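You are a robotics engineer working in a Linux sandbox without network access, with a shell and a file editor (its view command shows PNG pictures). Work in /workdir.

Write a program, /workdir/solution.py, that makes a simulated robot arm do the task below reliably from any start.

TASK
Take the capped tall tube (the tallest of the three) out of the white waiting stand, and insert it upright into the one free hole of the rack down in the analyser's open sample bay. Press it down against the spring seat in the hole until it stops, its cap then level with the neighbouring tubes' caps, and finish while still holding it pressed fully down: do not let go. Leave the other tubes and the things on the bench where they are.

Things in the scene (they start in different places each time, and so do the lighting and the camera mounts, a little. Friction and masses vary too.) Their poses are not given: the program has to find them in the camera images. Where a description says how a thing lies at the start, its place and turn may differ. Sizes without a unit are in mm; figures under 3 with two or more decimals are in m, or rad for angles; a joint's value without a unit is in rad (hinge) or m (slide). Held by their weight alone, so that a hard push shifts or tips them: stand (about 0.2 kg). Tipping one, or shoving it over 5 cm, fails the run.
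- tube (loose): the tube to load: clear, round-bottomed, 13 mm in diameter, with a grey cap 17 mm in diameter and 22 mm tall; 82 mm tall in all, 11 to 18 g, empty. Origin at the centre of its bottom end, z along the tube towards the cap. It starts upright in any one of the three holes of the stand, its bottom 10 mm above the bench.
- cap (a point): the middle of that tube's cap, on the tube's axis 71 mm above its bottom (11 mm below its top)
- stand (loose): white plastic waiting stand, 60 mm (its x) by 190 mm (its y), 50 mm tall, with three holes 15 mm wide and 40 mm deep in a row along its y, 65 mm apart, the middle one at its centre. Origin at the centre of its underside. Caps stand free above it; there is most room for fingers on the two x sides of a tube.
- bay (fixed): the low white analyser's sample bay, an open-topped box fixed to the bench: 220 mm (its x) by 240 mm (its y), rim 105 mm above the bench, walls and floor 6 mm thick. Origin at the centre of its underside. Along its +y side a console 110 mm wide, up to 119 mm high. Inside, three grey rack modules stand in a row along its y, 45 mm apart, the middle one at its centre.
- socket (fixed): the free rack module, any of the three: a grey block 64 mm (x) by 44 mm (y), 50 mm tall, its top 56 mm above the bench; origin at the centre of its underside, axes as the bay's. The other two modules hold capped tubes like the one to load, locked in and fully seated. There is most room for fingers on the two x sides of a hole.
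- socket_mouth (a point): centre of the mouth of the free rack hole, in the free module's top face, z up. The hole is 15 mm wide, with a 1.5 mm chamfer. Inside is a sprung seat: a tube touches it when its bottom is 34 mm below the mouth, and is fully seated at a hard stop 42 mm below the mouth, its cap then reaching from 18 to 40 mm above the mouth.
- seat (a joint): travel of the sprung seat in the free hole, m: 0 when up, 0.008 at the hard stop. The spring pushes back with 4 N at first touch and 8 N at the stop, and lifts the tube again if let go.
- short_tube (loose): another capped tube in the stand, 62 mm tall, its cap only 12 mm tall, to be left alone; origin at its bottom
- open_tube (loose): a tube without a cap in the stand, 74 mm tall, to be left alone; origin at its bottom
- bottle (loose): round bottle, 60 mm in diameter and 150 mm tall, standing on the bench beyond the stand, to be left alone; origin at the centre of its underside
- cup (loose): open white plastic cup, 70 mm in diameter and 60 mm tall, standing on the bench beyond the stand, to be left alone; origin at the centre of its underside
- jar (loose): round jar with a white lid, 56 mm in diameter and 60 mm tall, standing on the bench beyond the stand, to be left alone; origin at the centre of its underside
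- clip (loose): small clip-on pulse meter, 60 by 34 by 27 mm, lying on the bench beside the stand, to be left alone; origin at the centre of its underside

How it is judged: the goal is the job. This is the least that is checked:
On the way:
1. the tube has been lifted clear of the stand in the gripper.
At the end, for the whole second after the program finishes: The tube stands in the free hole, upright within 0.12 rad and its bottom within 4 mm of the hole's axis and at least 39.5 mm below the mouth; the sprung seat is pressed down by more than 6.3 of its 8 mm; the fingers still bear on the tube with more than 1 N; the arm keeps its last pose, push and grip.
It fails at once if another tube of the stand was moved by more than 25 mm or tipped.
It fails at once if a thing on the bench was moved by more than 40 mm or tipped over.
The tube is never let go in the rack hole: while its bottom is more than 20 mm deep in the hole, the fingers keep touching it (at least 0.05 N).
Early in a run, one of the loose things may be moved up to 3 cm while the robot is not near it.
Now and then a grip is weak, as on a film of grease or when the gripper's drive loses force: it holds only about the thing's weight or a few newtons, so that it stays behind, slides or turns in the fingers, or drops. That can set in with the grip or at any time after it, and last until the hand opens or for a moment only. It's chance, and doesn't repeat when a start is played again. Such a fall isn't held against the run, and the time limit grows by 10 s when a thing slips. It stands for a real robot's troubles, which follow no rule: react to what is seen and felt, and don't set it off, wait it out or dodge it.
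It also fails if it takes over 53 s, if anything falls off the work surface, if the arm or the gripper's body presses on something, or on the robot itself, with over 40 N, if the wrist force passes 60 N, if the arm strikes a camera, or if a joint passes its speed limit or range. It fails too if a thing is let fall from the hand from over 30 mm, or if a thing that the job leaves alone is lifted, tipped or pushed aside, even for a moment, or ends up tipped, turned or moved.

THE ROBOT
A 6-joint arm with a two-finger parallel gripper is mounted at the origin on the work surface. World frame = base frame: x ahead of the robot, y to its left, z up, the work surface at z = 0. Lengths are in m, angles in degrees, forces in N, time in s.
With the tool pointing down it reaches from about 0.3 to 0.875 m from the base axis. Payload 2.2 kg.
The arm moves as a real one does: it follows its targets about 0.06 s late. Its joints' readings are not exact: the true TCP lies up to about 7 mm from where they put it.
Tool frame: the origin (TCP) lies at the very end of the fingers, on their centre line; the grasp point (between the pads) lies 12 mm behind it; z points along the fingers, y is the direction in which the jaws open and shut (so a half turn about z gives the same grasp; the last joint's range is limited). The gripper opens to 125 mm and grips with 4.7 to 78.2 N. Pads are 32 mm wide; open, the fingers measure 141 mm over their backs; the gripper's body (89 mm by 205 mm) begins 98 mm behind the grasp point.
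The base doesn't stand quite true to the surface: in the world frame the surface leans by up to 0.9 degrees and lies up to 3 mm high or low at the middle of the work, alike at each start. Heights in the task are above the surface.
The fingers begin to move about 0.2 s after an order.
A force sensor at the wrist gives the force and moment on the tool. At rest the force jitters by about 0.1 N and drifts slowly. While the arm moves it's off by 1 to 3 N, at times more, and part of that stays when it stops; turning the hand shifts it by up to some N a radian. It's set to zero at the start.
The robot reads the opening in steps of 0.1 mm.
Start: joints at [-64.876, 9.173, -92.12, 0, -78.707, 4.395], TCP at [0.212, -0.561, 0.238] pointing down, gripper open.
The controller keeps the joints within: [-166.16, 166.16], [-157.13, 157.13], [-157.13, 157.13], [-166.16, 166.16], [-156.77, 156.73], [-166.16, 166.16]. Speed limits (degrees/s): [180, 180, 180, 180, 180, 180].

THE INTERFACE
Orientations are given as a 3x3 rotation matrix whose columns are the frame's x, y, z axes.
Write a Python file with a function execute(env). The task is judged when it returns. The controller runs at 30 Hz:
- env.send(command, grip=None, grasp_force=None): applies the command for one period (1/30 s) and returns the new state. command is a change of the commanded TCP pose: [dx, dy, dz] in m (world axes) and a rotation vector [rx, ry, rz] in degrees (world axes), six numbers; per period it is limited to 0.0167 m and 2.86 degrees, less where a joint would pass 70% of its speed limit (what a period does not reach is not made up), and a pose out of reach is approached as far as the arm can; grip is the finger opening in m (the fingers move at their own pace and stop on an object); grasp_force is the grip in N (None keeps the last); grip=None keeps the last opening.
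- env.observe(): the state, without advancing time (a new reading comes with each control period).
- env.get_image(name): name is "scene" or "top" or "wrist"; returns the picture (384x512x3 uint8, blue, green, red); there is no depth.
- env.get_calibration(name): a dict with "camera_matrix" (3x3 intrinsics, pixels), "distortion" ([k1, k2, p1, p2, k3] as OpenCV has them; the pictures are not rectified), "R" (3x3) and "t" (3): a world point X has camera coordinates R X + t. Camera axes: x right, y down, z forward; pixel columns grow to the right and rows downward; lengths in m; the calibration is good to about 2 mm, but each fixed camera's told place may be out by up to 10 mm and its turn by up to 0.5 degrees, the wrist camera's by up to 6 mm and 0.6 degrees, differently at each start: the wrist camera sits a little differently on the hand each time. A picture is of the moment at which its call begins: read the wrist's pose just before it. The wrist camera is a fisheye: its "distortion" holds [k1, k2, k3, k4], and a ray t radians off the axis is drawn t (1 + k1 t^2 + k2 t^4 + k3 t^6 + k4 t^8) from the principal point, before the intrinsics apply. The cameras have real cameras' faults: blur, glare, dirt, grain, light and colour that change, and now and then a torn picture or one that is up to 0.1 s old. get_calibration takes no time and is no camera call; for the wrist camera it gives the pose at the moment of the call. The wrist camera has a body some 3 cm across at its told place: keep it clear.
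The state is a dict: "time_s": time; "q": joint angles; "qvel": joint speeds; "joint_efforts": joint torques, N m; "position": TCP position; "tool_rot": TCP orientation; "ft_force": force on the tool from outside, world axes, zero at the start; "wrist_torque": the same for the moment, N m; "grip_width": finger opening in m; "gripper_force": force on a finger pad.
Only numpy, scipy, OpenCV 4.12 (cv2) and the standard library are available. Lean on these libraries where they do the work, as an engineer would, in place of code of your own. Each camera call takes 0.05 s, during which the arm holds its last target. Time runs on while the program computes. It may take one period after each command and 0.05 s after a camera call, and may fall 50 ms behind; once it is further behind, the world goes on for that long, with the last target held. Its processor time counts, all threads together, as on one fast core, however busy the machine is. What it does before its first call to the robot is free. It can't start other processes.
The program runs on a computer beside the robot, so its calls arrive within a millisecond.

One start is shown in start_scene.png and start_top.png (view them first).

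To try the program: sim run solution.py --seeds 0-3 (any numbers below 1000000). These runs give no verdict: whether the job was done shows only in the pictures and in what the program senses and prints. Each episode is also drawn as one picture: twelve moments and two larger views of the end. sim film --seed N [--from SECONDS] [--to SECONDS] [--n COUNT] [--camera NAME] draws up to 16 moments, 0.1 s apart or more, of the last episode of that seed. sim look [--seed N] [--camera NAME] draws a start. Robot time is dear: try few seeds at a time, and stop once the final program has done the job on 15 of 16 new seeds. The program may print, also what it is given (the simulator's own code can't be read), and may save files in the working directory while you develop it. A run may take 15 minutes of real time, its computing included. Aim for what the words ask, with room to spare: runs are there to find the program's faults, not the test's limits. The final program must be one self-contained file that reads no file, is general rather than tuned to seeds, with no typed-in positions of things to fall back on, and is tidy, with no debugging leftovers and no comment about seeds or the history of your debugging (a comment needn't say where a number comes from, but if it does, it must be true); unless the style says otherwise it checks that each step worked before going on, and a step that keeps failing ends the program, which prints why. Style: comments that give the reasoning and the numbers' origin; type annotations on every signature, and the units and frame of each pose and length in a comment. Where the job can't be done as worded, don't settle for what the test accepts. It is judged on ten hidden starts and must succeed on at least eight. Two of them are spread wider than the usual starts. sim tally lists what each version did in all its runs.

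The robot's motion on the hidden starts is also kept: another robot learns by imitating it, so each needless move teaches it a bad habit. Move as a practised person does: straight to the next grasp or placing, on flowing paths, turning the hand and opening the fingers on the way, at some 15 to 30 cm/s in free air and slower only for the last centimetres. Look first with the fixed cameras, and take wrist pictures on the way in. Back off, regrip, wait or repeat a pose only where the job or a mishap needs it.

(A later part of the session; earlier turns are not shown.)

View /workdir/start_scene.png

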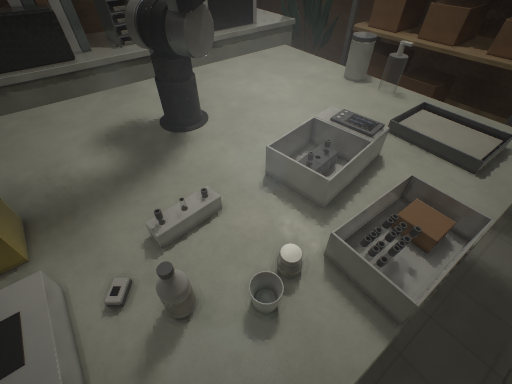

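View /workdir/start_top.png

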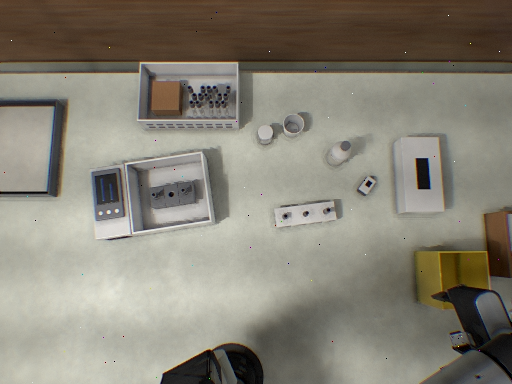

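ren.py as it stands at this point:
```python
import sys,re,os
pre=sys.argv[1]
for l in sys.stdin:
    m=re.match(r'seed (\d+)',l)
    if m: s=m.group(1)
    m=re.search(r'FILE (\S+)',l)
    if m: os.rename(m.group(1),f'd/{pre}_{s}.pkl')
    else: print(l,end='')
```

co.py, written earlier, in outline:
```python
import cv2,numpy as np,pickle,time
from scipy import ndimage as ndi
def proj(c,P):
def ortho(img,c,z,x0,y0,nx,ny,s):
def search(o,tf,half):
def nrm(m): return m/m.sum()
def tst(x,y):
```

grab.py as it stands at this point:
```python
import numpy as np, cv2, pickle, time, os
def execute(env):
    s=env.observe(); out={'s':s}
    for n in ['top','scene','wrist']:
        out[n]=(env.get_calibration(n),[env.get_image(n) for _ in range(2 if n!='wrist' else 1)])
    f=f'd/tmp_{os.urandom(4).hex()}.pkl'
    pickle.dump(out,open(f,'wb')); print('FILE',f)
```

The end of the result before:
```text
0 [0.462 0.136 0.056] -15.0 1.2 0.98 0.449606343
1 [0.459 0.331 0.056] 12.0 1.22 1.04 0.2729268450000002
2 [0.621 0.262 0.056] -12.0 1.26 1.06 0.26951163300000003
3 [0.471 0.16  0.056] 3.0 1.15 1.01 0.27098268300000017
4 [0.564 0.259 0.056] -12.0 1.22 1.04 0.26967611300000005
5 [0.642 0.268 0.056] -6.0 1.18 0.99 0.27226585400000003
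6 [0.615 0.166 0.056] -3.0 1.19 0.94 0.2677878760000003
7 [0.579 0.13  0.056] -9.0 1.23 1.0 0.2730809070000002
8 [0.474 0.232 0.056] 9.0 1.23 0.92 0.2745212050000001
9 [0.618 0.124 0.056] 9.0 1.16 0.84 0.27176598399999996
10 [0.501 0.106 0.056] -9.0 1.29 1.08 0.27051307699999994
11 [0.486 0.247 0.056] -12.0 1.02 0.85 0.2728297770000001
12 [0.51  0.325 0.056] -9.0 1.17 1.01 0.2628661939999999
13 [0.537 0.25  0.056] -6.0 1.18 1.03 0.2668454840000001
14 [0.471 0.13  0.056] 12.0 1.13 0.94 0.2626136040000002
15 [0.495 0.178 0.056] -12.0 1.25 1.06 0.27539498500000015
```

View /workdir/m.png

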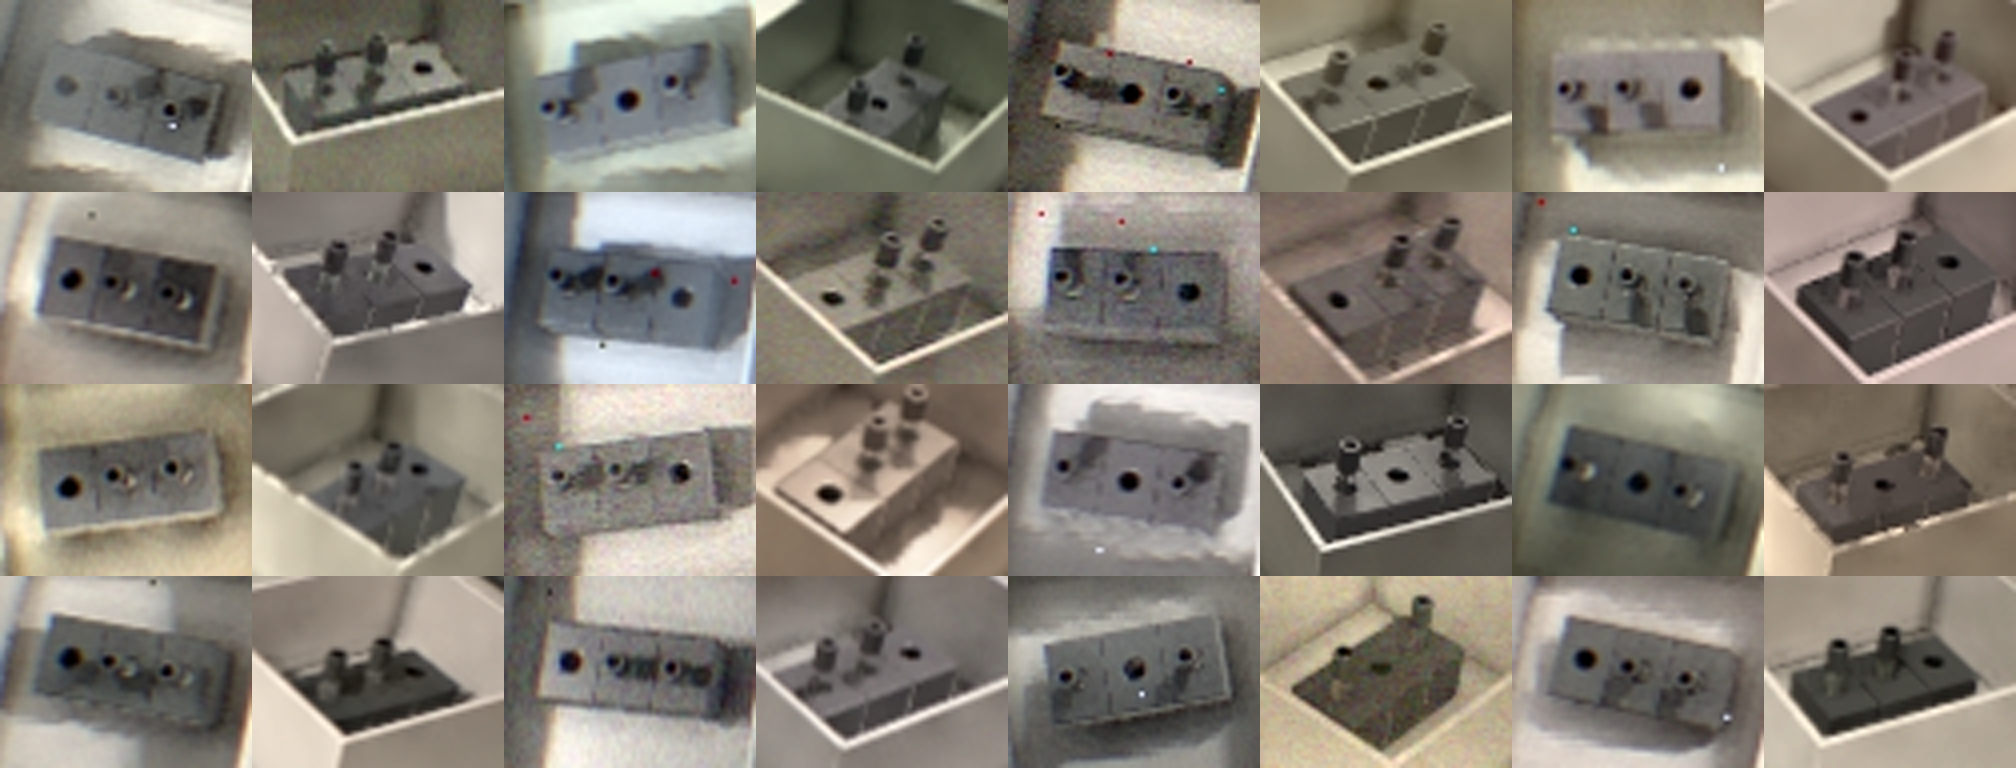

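```bash
cd /workdir; (sed '/__main__/,$d' co.py; sed '1d;/__main__/,$d' co2.py; cat <<'E'
import os
from scipy.spatial.transform import Rotation as Ro
def execute(env):
    s=env.observe();cur=[s['position'].copy(),s['tool_rot'].copy()];L=[];log=[]
    c=env.get_calibration('top');g=np.log(cv2.cvtColor(env.get_image('top'),cv2.COLOR_BGR2GRAY).astype(np.float32)+5)
    cc,r,a,v,v2=search(ortho(g,c,.065,.3,-.45,130,150,S),tst,35);ps=np.array([.3+cc*S,-.45+r*S,0])
    pb,ab,_,_=bay(g,c);pb[2]=0
    def R(a): return Ro.from_euler('z',a).as_matrix()@np.array([[0,-1,0],[-1,0,0],[0,0,-1.]])
    def go(p,Rt,grip=None):
        p0,R0=cur;w=Ro.from_matrix(Rt@R0.T).as_rotvec(degrees=True);n=int(15+np.linalg.norm(p-p0)/.2*30)
        u=np.linspace(0,1,n+1);u=u*u*(3-2*u)
        for du in list(np.diff(u))+[0]*6: log.append(env.send(np.r_[(p-p0)*du,w*du],grip))
        cur[:]=p,Rt;snap()
    def snap():
        s=env.observe();c=env.get_calibration('wrist');L.append((s,c,env.get_image('wrist')));print(round(s['time_s'],2),((s['position']-cur[0])*1e3).round(1),s['q'].round(),s['ft_force'].round(1),s['grip_width'],Ro.from_matrix(s['tool_rot']@cur[1].T).as_rotvec(degrees=True).round(2))
    snap();Z=np.array([0,0,1.])
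    go(ps+Z*.2,R(a),.05);go(ps+Z*.15,R(a));go(ps+Z*.11,R(a));go(ps+Z*.2,R(a),.017)
    go(pb+Z*.2,R(ab));go(pb+Z*.16,R(ab));go(pb+Z*.125,R(ab))
    f=f'd/tmp_{os.urandom(4).hex()}.pkl';pickle.dump((L,log),open(f,'wb')); print('FILE',f)
E
) > ex.py; sim run ex.py --seeds 0-1 | python3 ren.py ex; python3 -c "
import cv2,numpy as np,pickle
im=[l[2] for i in (0,1) for l in pickle.load(open(f'd/ex_{i}.pkl','rb'))[0]]
cv2.imwrite('m.png',np.vstack([np.hstack(im[i*4:i*4+4]) for i in range(4)]))
im=[cv2.resize(i[130:290,180:340],None,fx=3,fy=3,interpolation=cv2.INTER_CUBIC) for i in im]
cv2.imwrite('m2.png',np.vstack([np.hstack(im[i*4:i*4+4]) for i in range(4)]))"
```

View /workdir/m.png

View /workdir/m2.png

```text
seed 0: ran (11.86 s, 0.28 s of it while the program computed)
  peaks (forces smoothed over 0.04 s; joint_speed as a share of its limit): {'wrist_N': 1.45, 'joint_speed': 0.25}
  printed:
    0.33 [-0. -0.  0.] [-65.  10. -92.   0. -79.   4.] [-0.1  0.  -0. ] 0.12500799999999998 [-0. -0. -0.]
    2.94 [-0.3 -0.8  4.6] [ -24.  -11. -116.   -0.  -75.   75.] [ 0.5  0.  -0.2] 0.050024 [-0.39  0.1   0.08]
    3.92 [-0.8 -1.   3.4] [ -24.   -9. -120.   -0.  -69.   75.] [ 0.1 -0.  -0.3] 0.050024 [-0.33  0.21  0.02]
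    4.88 [-0.8 -1.   3.5] [ -24.   -6. -122.   -0.  -65.   75.] [ 0.3 -0.4 -0.2] 0.050024 [-0.34  0.21  0.02]
    6.06 [-0.4 -1.3  4.3] [ -24.  -11. -116.   -0.  -75.   75.] [ 0.6 -0.1  0.1] 0.016952 [-0.4   0.14  0.03]
    8.64 [-1.  -1.1  3.7] [  22.   -6. -112.   -0.  -75.  127.] [ 0.2 -0.4 -0.1] 0.016952 [-0.36  0.26  0.03]
    9.59 [-0.7 -1.   3.5] [  22.   -4. -114.   -0.  -70.  127.] [ 0.6 -0.4  0.1] 0.016952 [-0.35  0.24  0.03]
    10.51 [-0.9 -1.1  3.5] [  22.   -2. -116.   -0.  -66.  127.] [ 0.3 -0.4  0.1] 0.016952 [-0.35  0.26  0.03]
seed 1: ran (12.83 s, 0.28 s of it while the program computed)
  peaks (forces smoothed over 0.04 s; joint_speed as a share of its limit): {'wrist_N': 1.44, 'joint_speed': 0.24}
  printed:
    0.33 [-0. -0.  0.] [-65.  10. -92.   0. -79.   4.] [-0.  -0.1 -0.1] 0.12500799999999998 [-0. -0. -0.]
    3.35 [-0.7 -0.8  3.9] [ -14.  -12. -117.   -0.  -75.   79.] [-0.4 -0.2  0.1] 0.050024 [-0.38  0.13  0.06]
    4.33 [-0.8 -1.1  3.5] [ -14.  -10. -120.   -0.  -70.   79.] [-0.4 -0.1  0.1] 0.050024 [-0.37  0.17  0.02]
    5.28 [-0.8 -1.   3.5] [ -14.   -7. -123.   -0.  -65.   80.] [-0.4 -0.1 -0.1] 0.050024 [-0.36  0.17  0.02]
    6.47 [-0.4 -1.2  4.3] [ -14.  -12. -117.   -0.  -75.   79.] [-0.2 -0.1 -0. ] 0.016952 [-0.4   0.1   0.03]
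    9.62 [-0.6 -1.1  3.8] [  41.    6. -100.   -0.  -75.  119.] [-0.3 -0.   0.1] 0.016952 [-0.41  0.04  0.02]
    10.57 [-0.6 -1.2  3.6] [  41.    7. -102.   -0.  -71.  119.] [-0.   0.1 -0. ] 0.016952 [-0.42  0.05  0.02]
    11.48 [-0.7 -1.3  3.5] [  41.    9. -104.   -0.  -67.  119.] [-0.1 -0.1  0.1] 0.016952 [-0.42  0.07  0.02]
seed 0 drawn, picture: /workdir/pics/film_20_0.png
seed 1 drawn, picture: /workdir/pics/film_20_1.png
2 run
```

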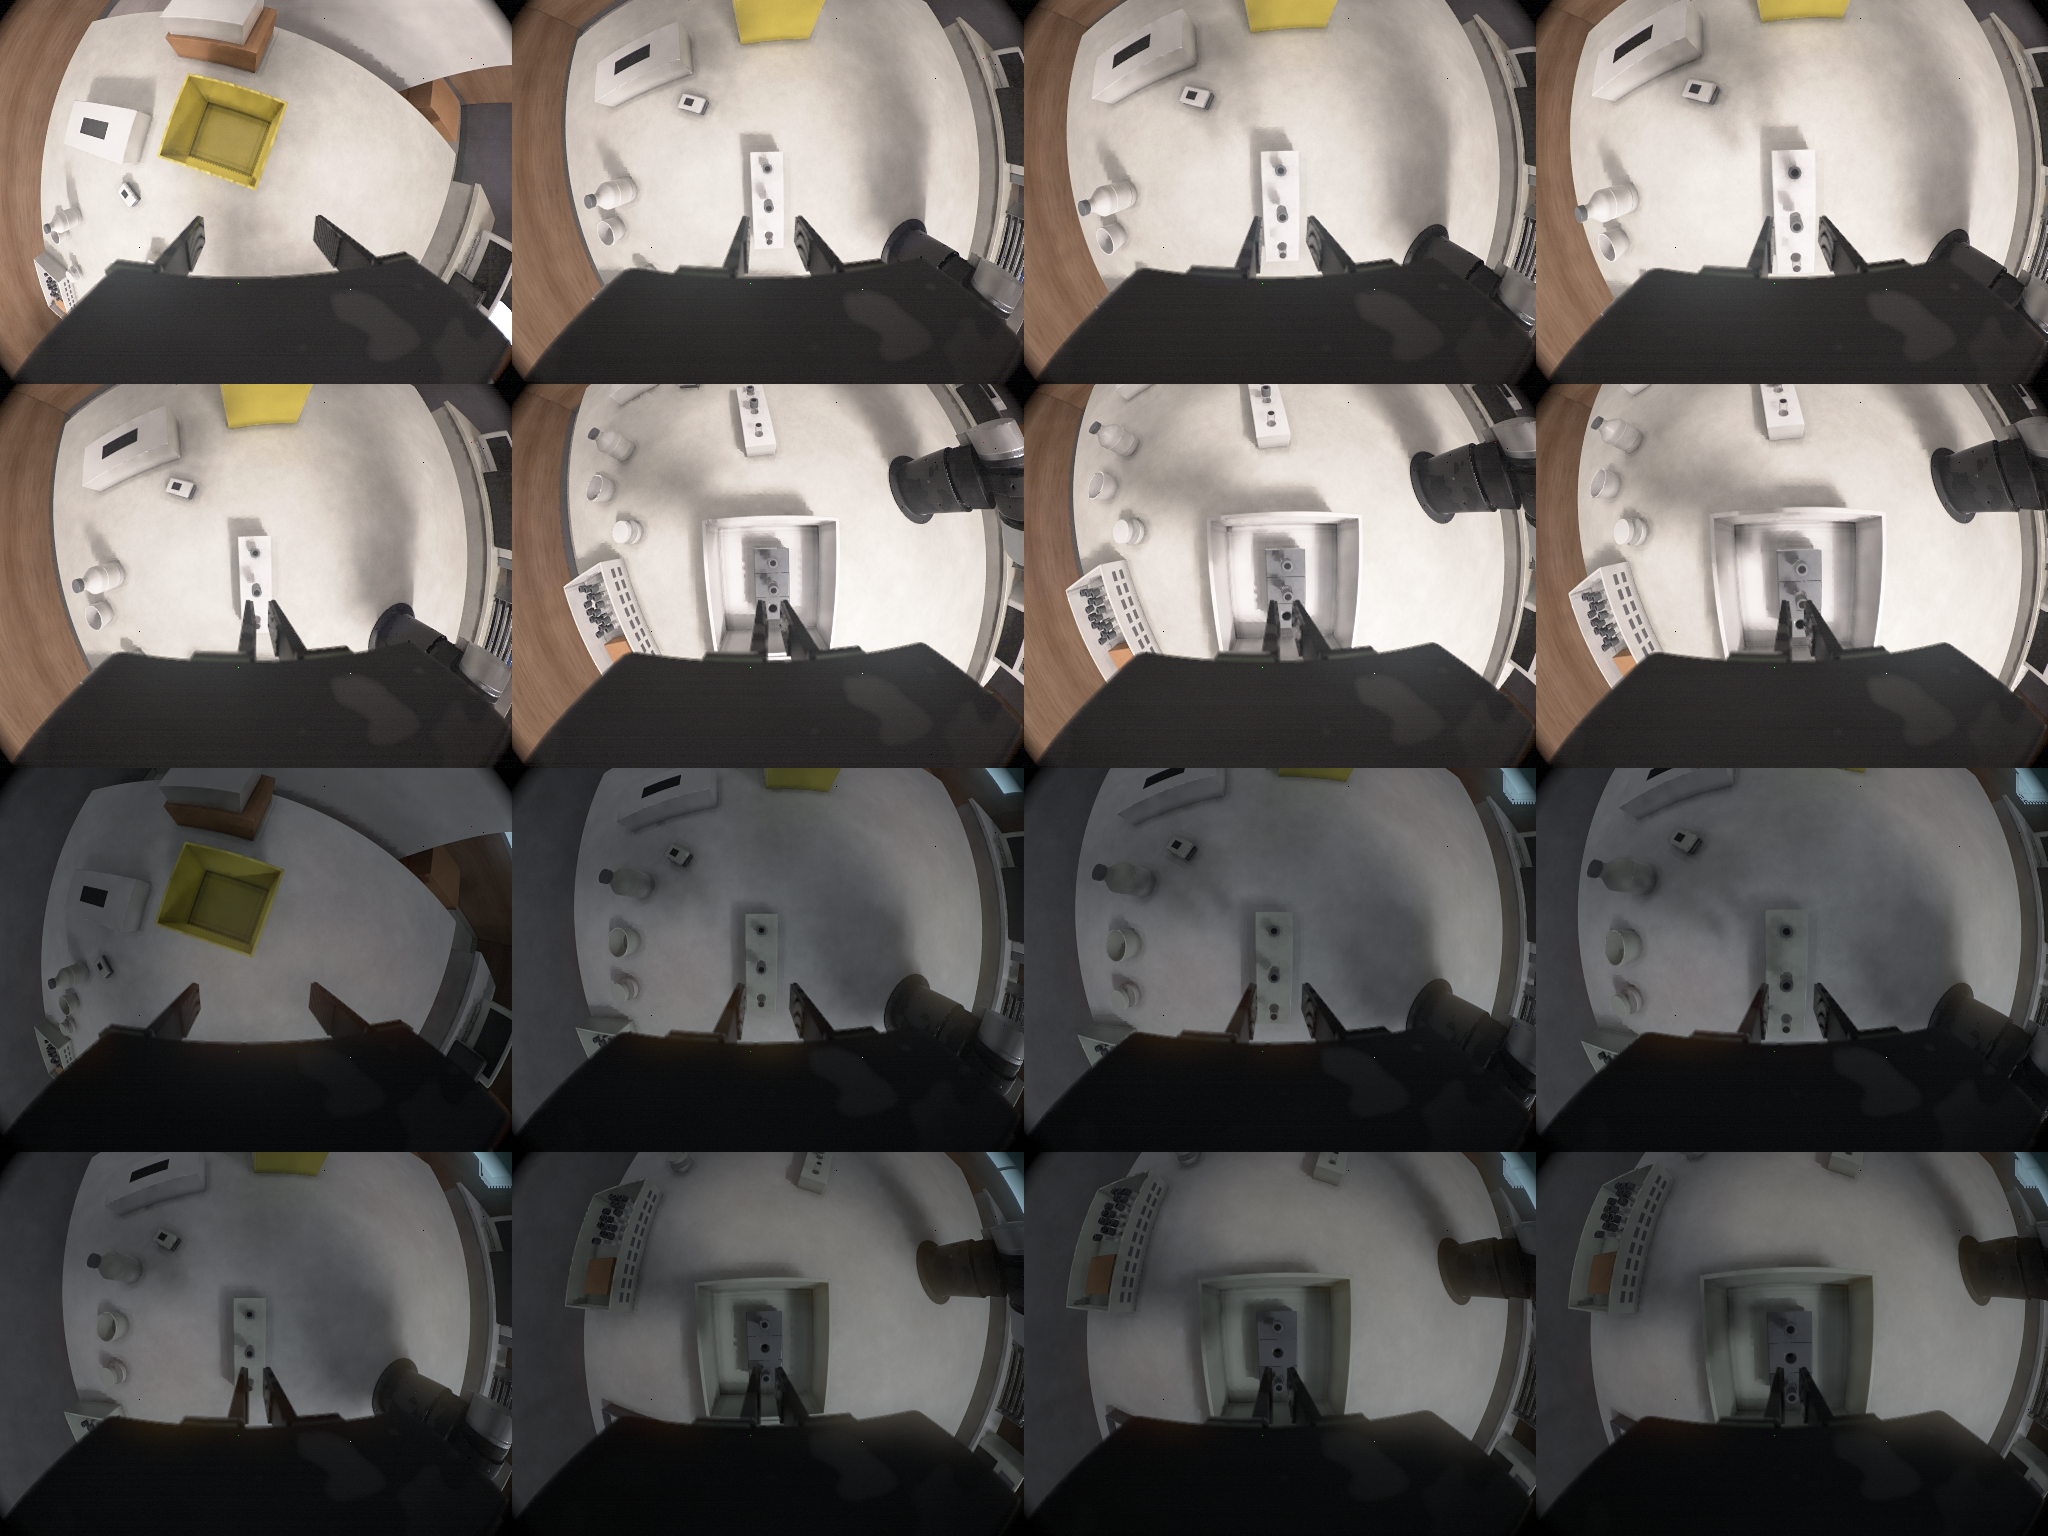

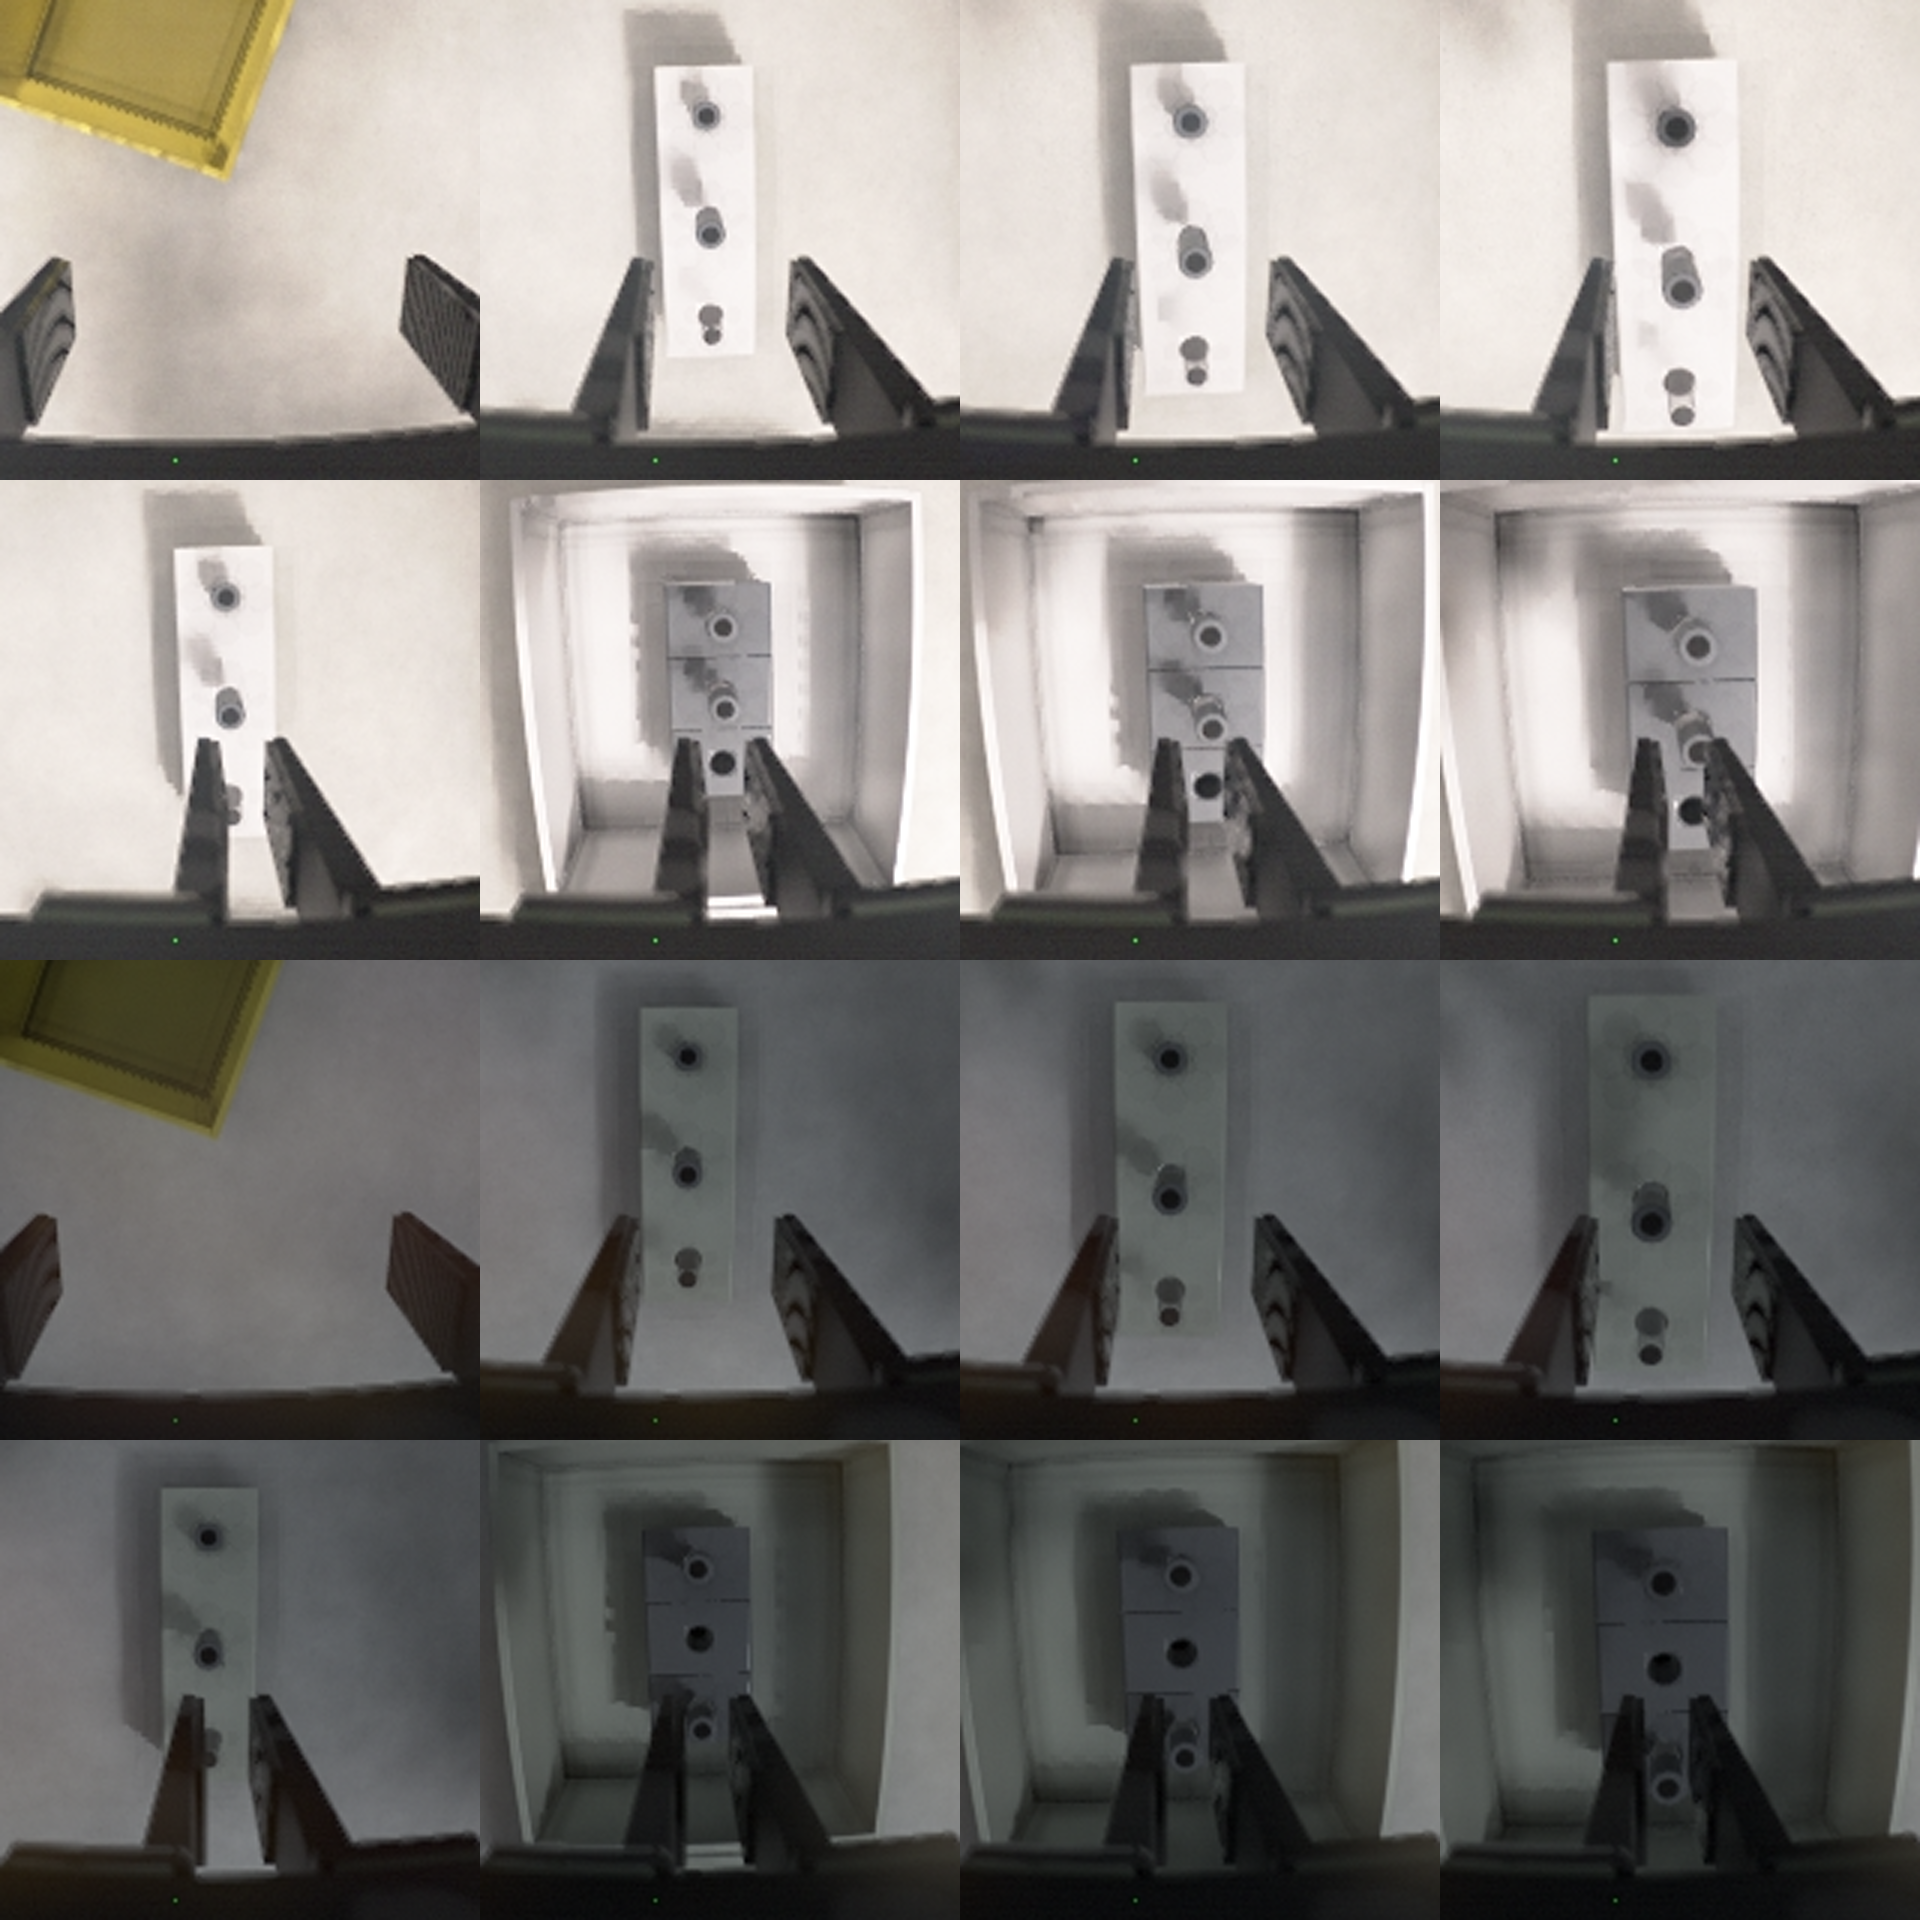

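```bash
cd /workdir; cat > f.py <<'E'
from co import *
T=[]
for i in range(16):
    d=pickle.load(open(f'd/st_{i}.pkl','rb'));c,im=d['wrist'];s=d['s']
    z=cv2.resize(cv2.normalize(im[0][200:285,130:390],None,0,255,cv2.NORM_MINMAX),None,fx=4,fy=4,interpolation=cv2.INTER_CUBIC)
    for sg in(-1,1):
        P=np.array([[-.016,.0625,-.04],[-.016,.0625,0],[.016,.0625,0],[.016,.0705,0],[.016,.0705,-.06]])*[1,sg,1]
        u=(proj(c,P@s['tool_rot'].T+s['position'])-[130,200]+.5)*4-.5
        cv2.polylines(z,[np.int32(u*16)],False,(0,0,255),1,cv2.LINE_AA,4)
    T.append(z)
cv2.imwrite('m.png',np.vstack([np.hstack(T[i*2:i*2+2]) for i in range(5)]))
E
python3 f.py
```

View /workdir/m.png

View /workdir/pics/film_20_0.png

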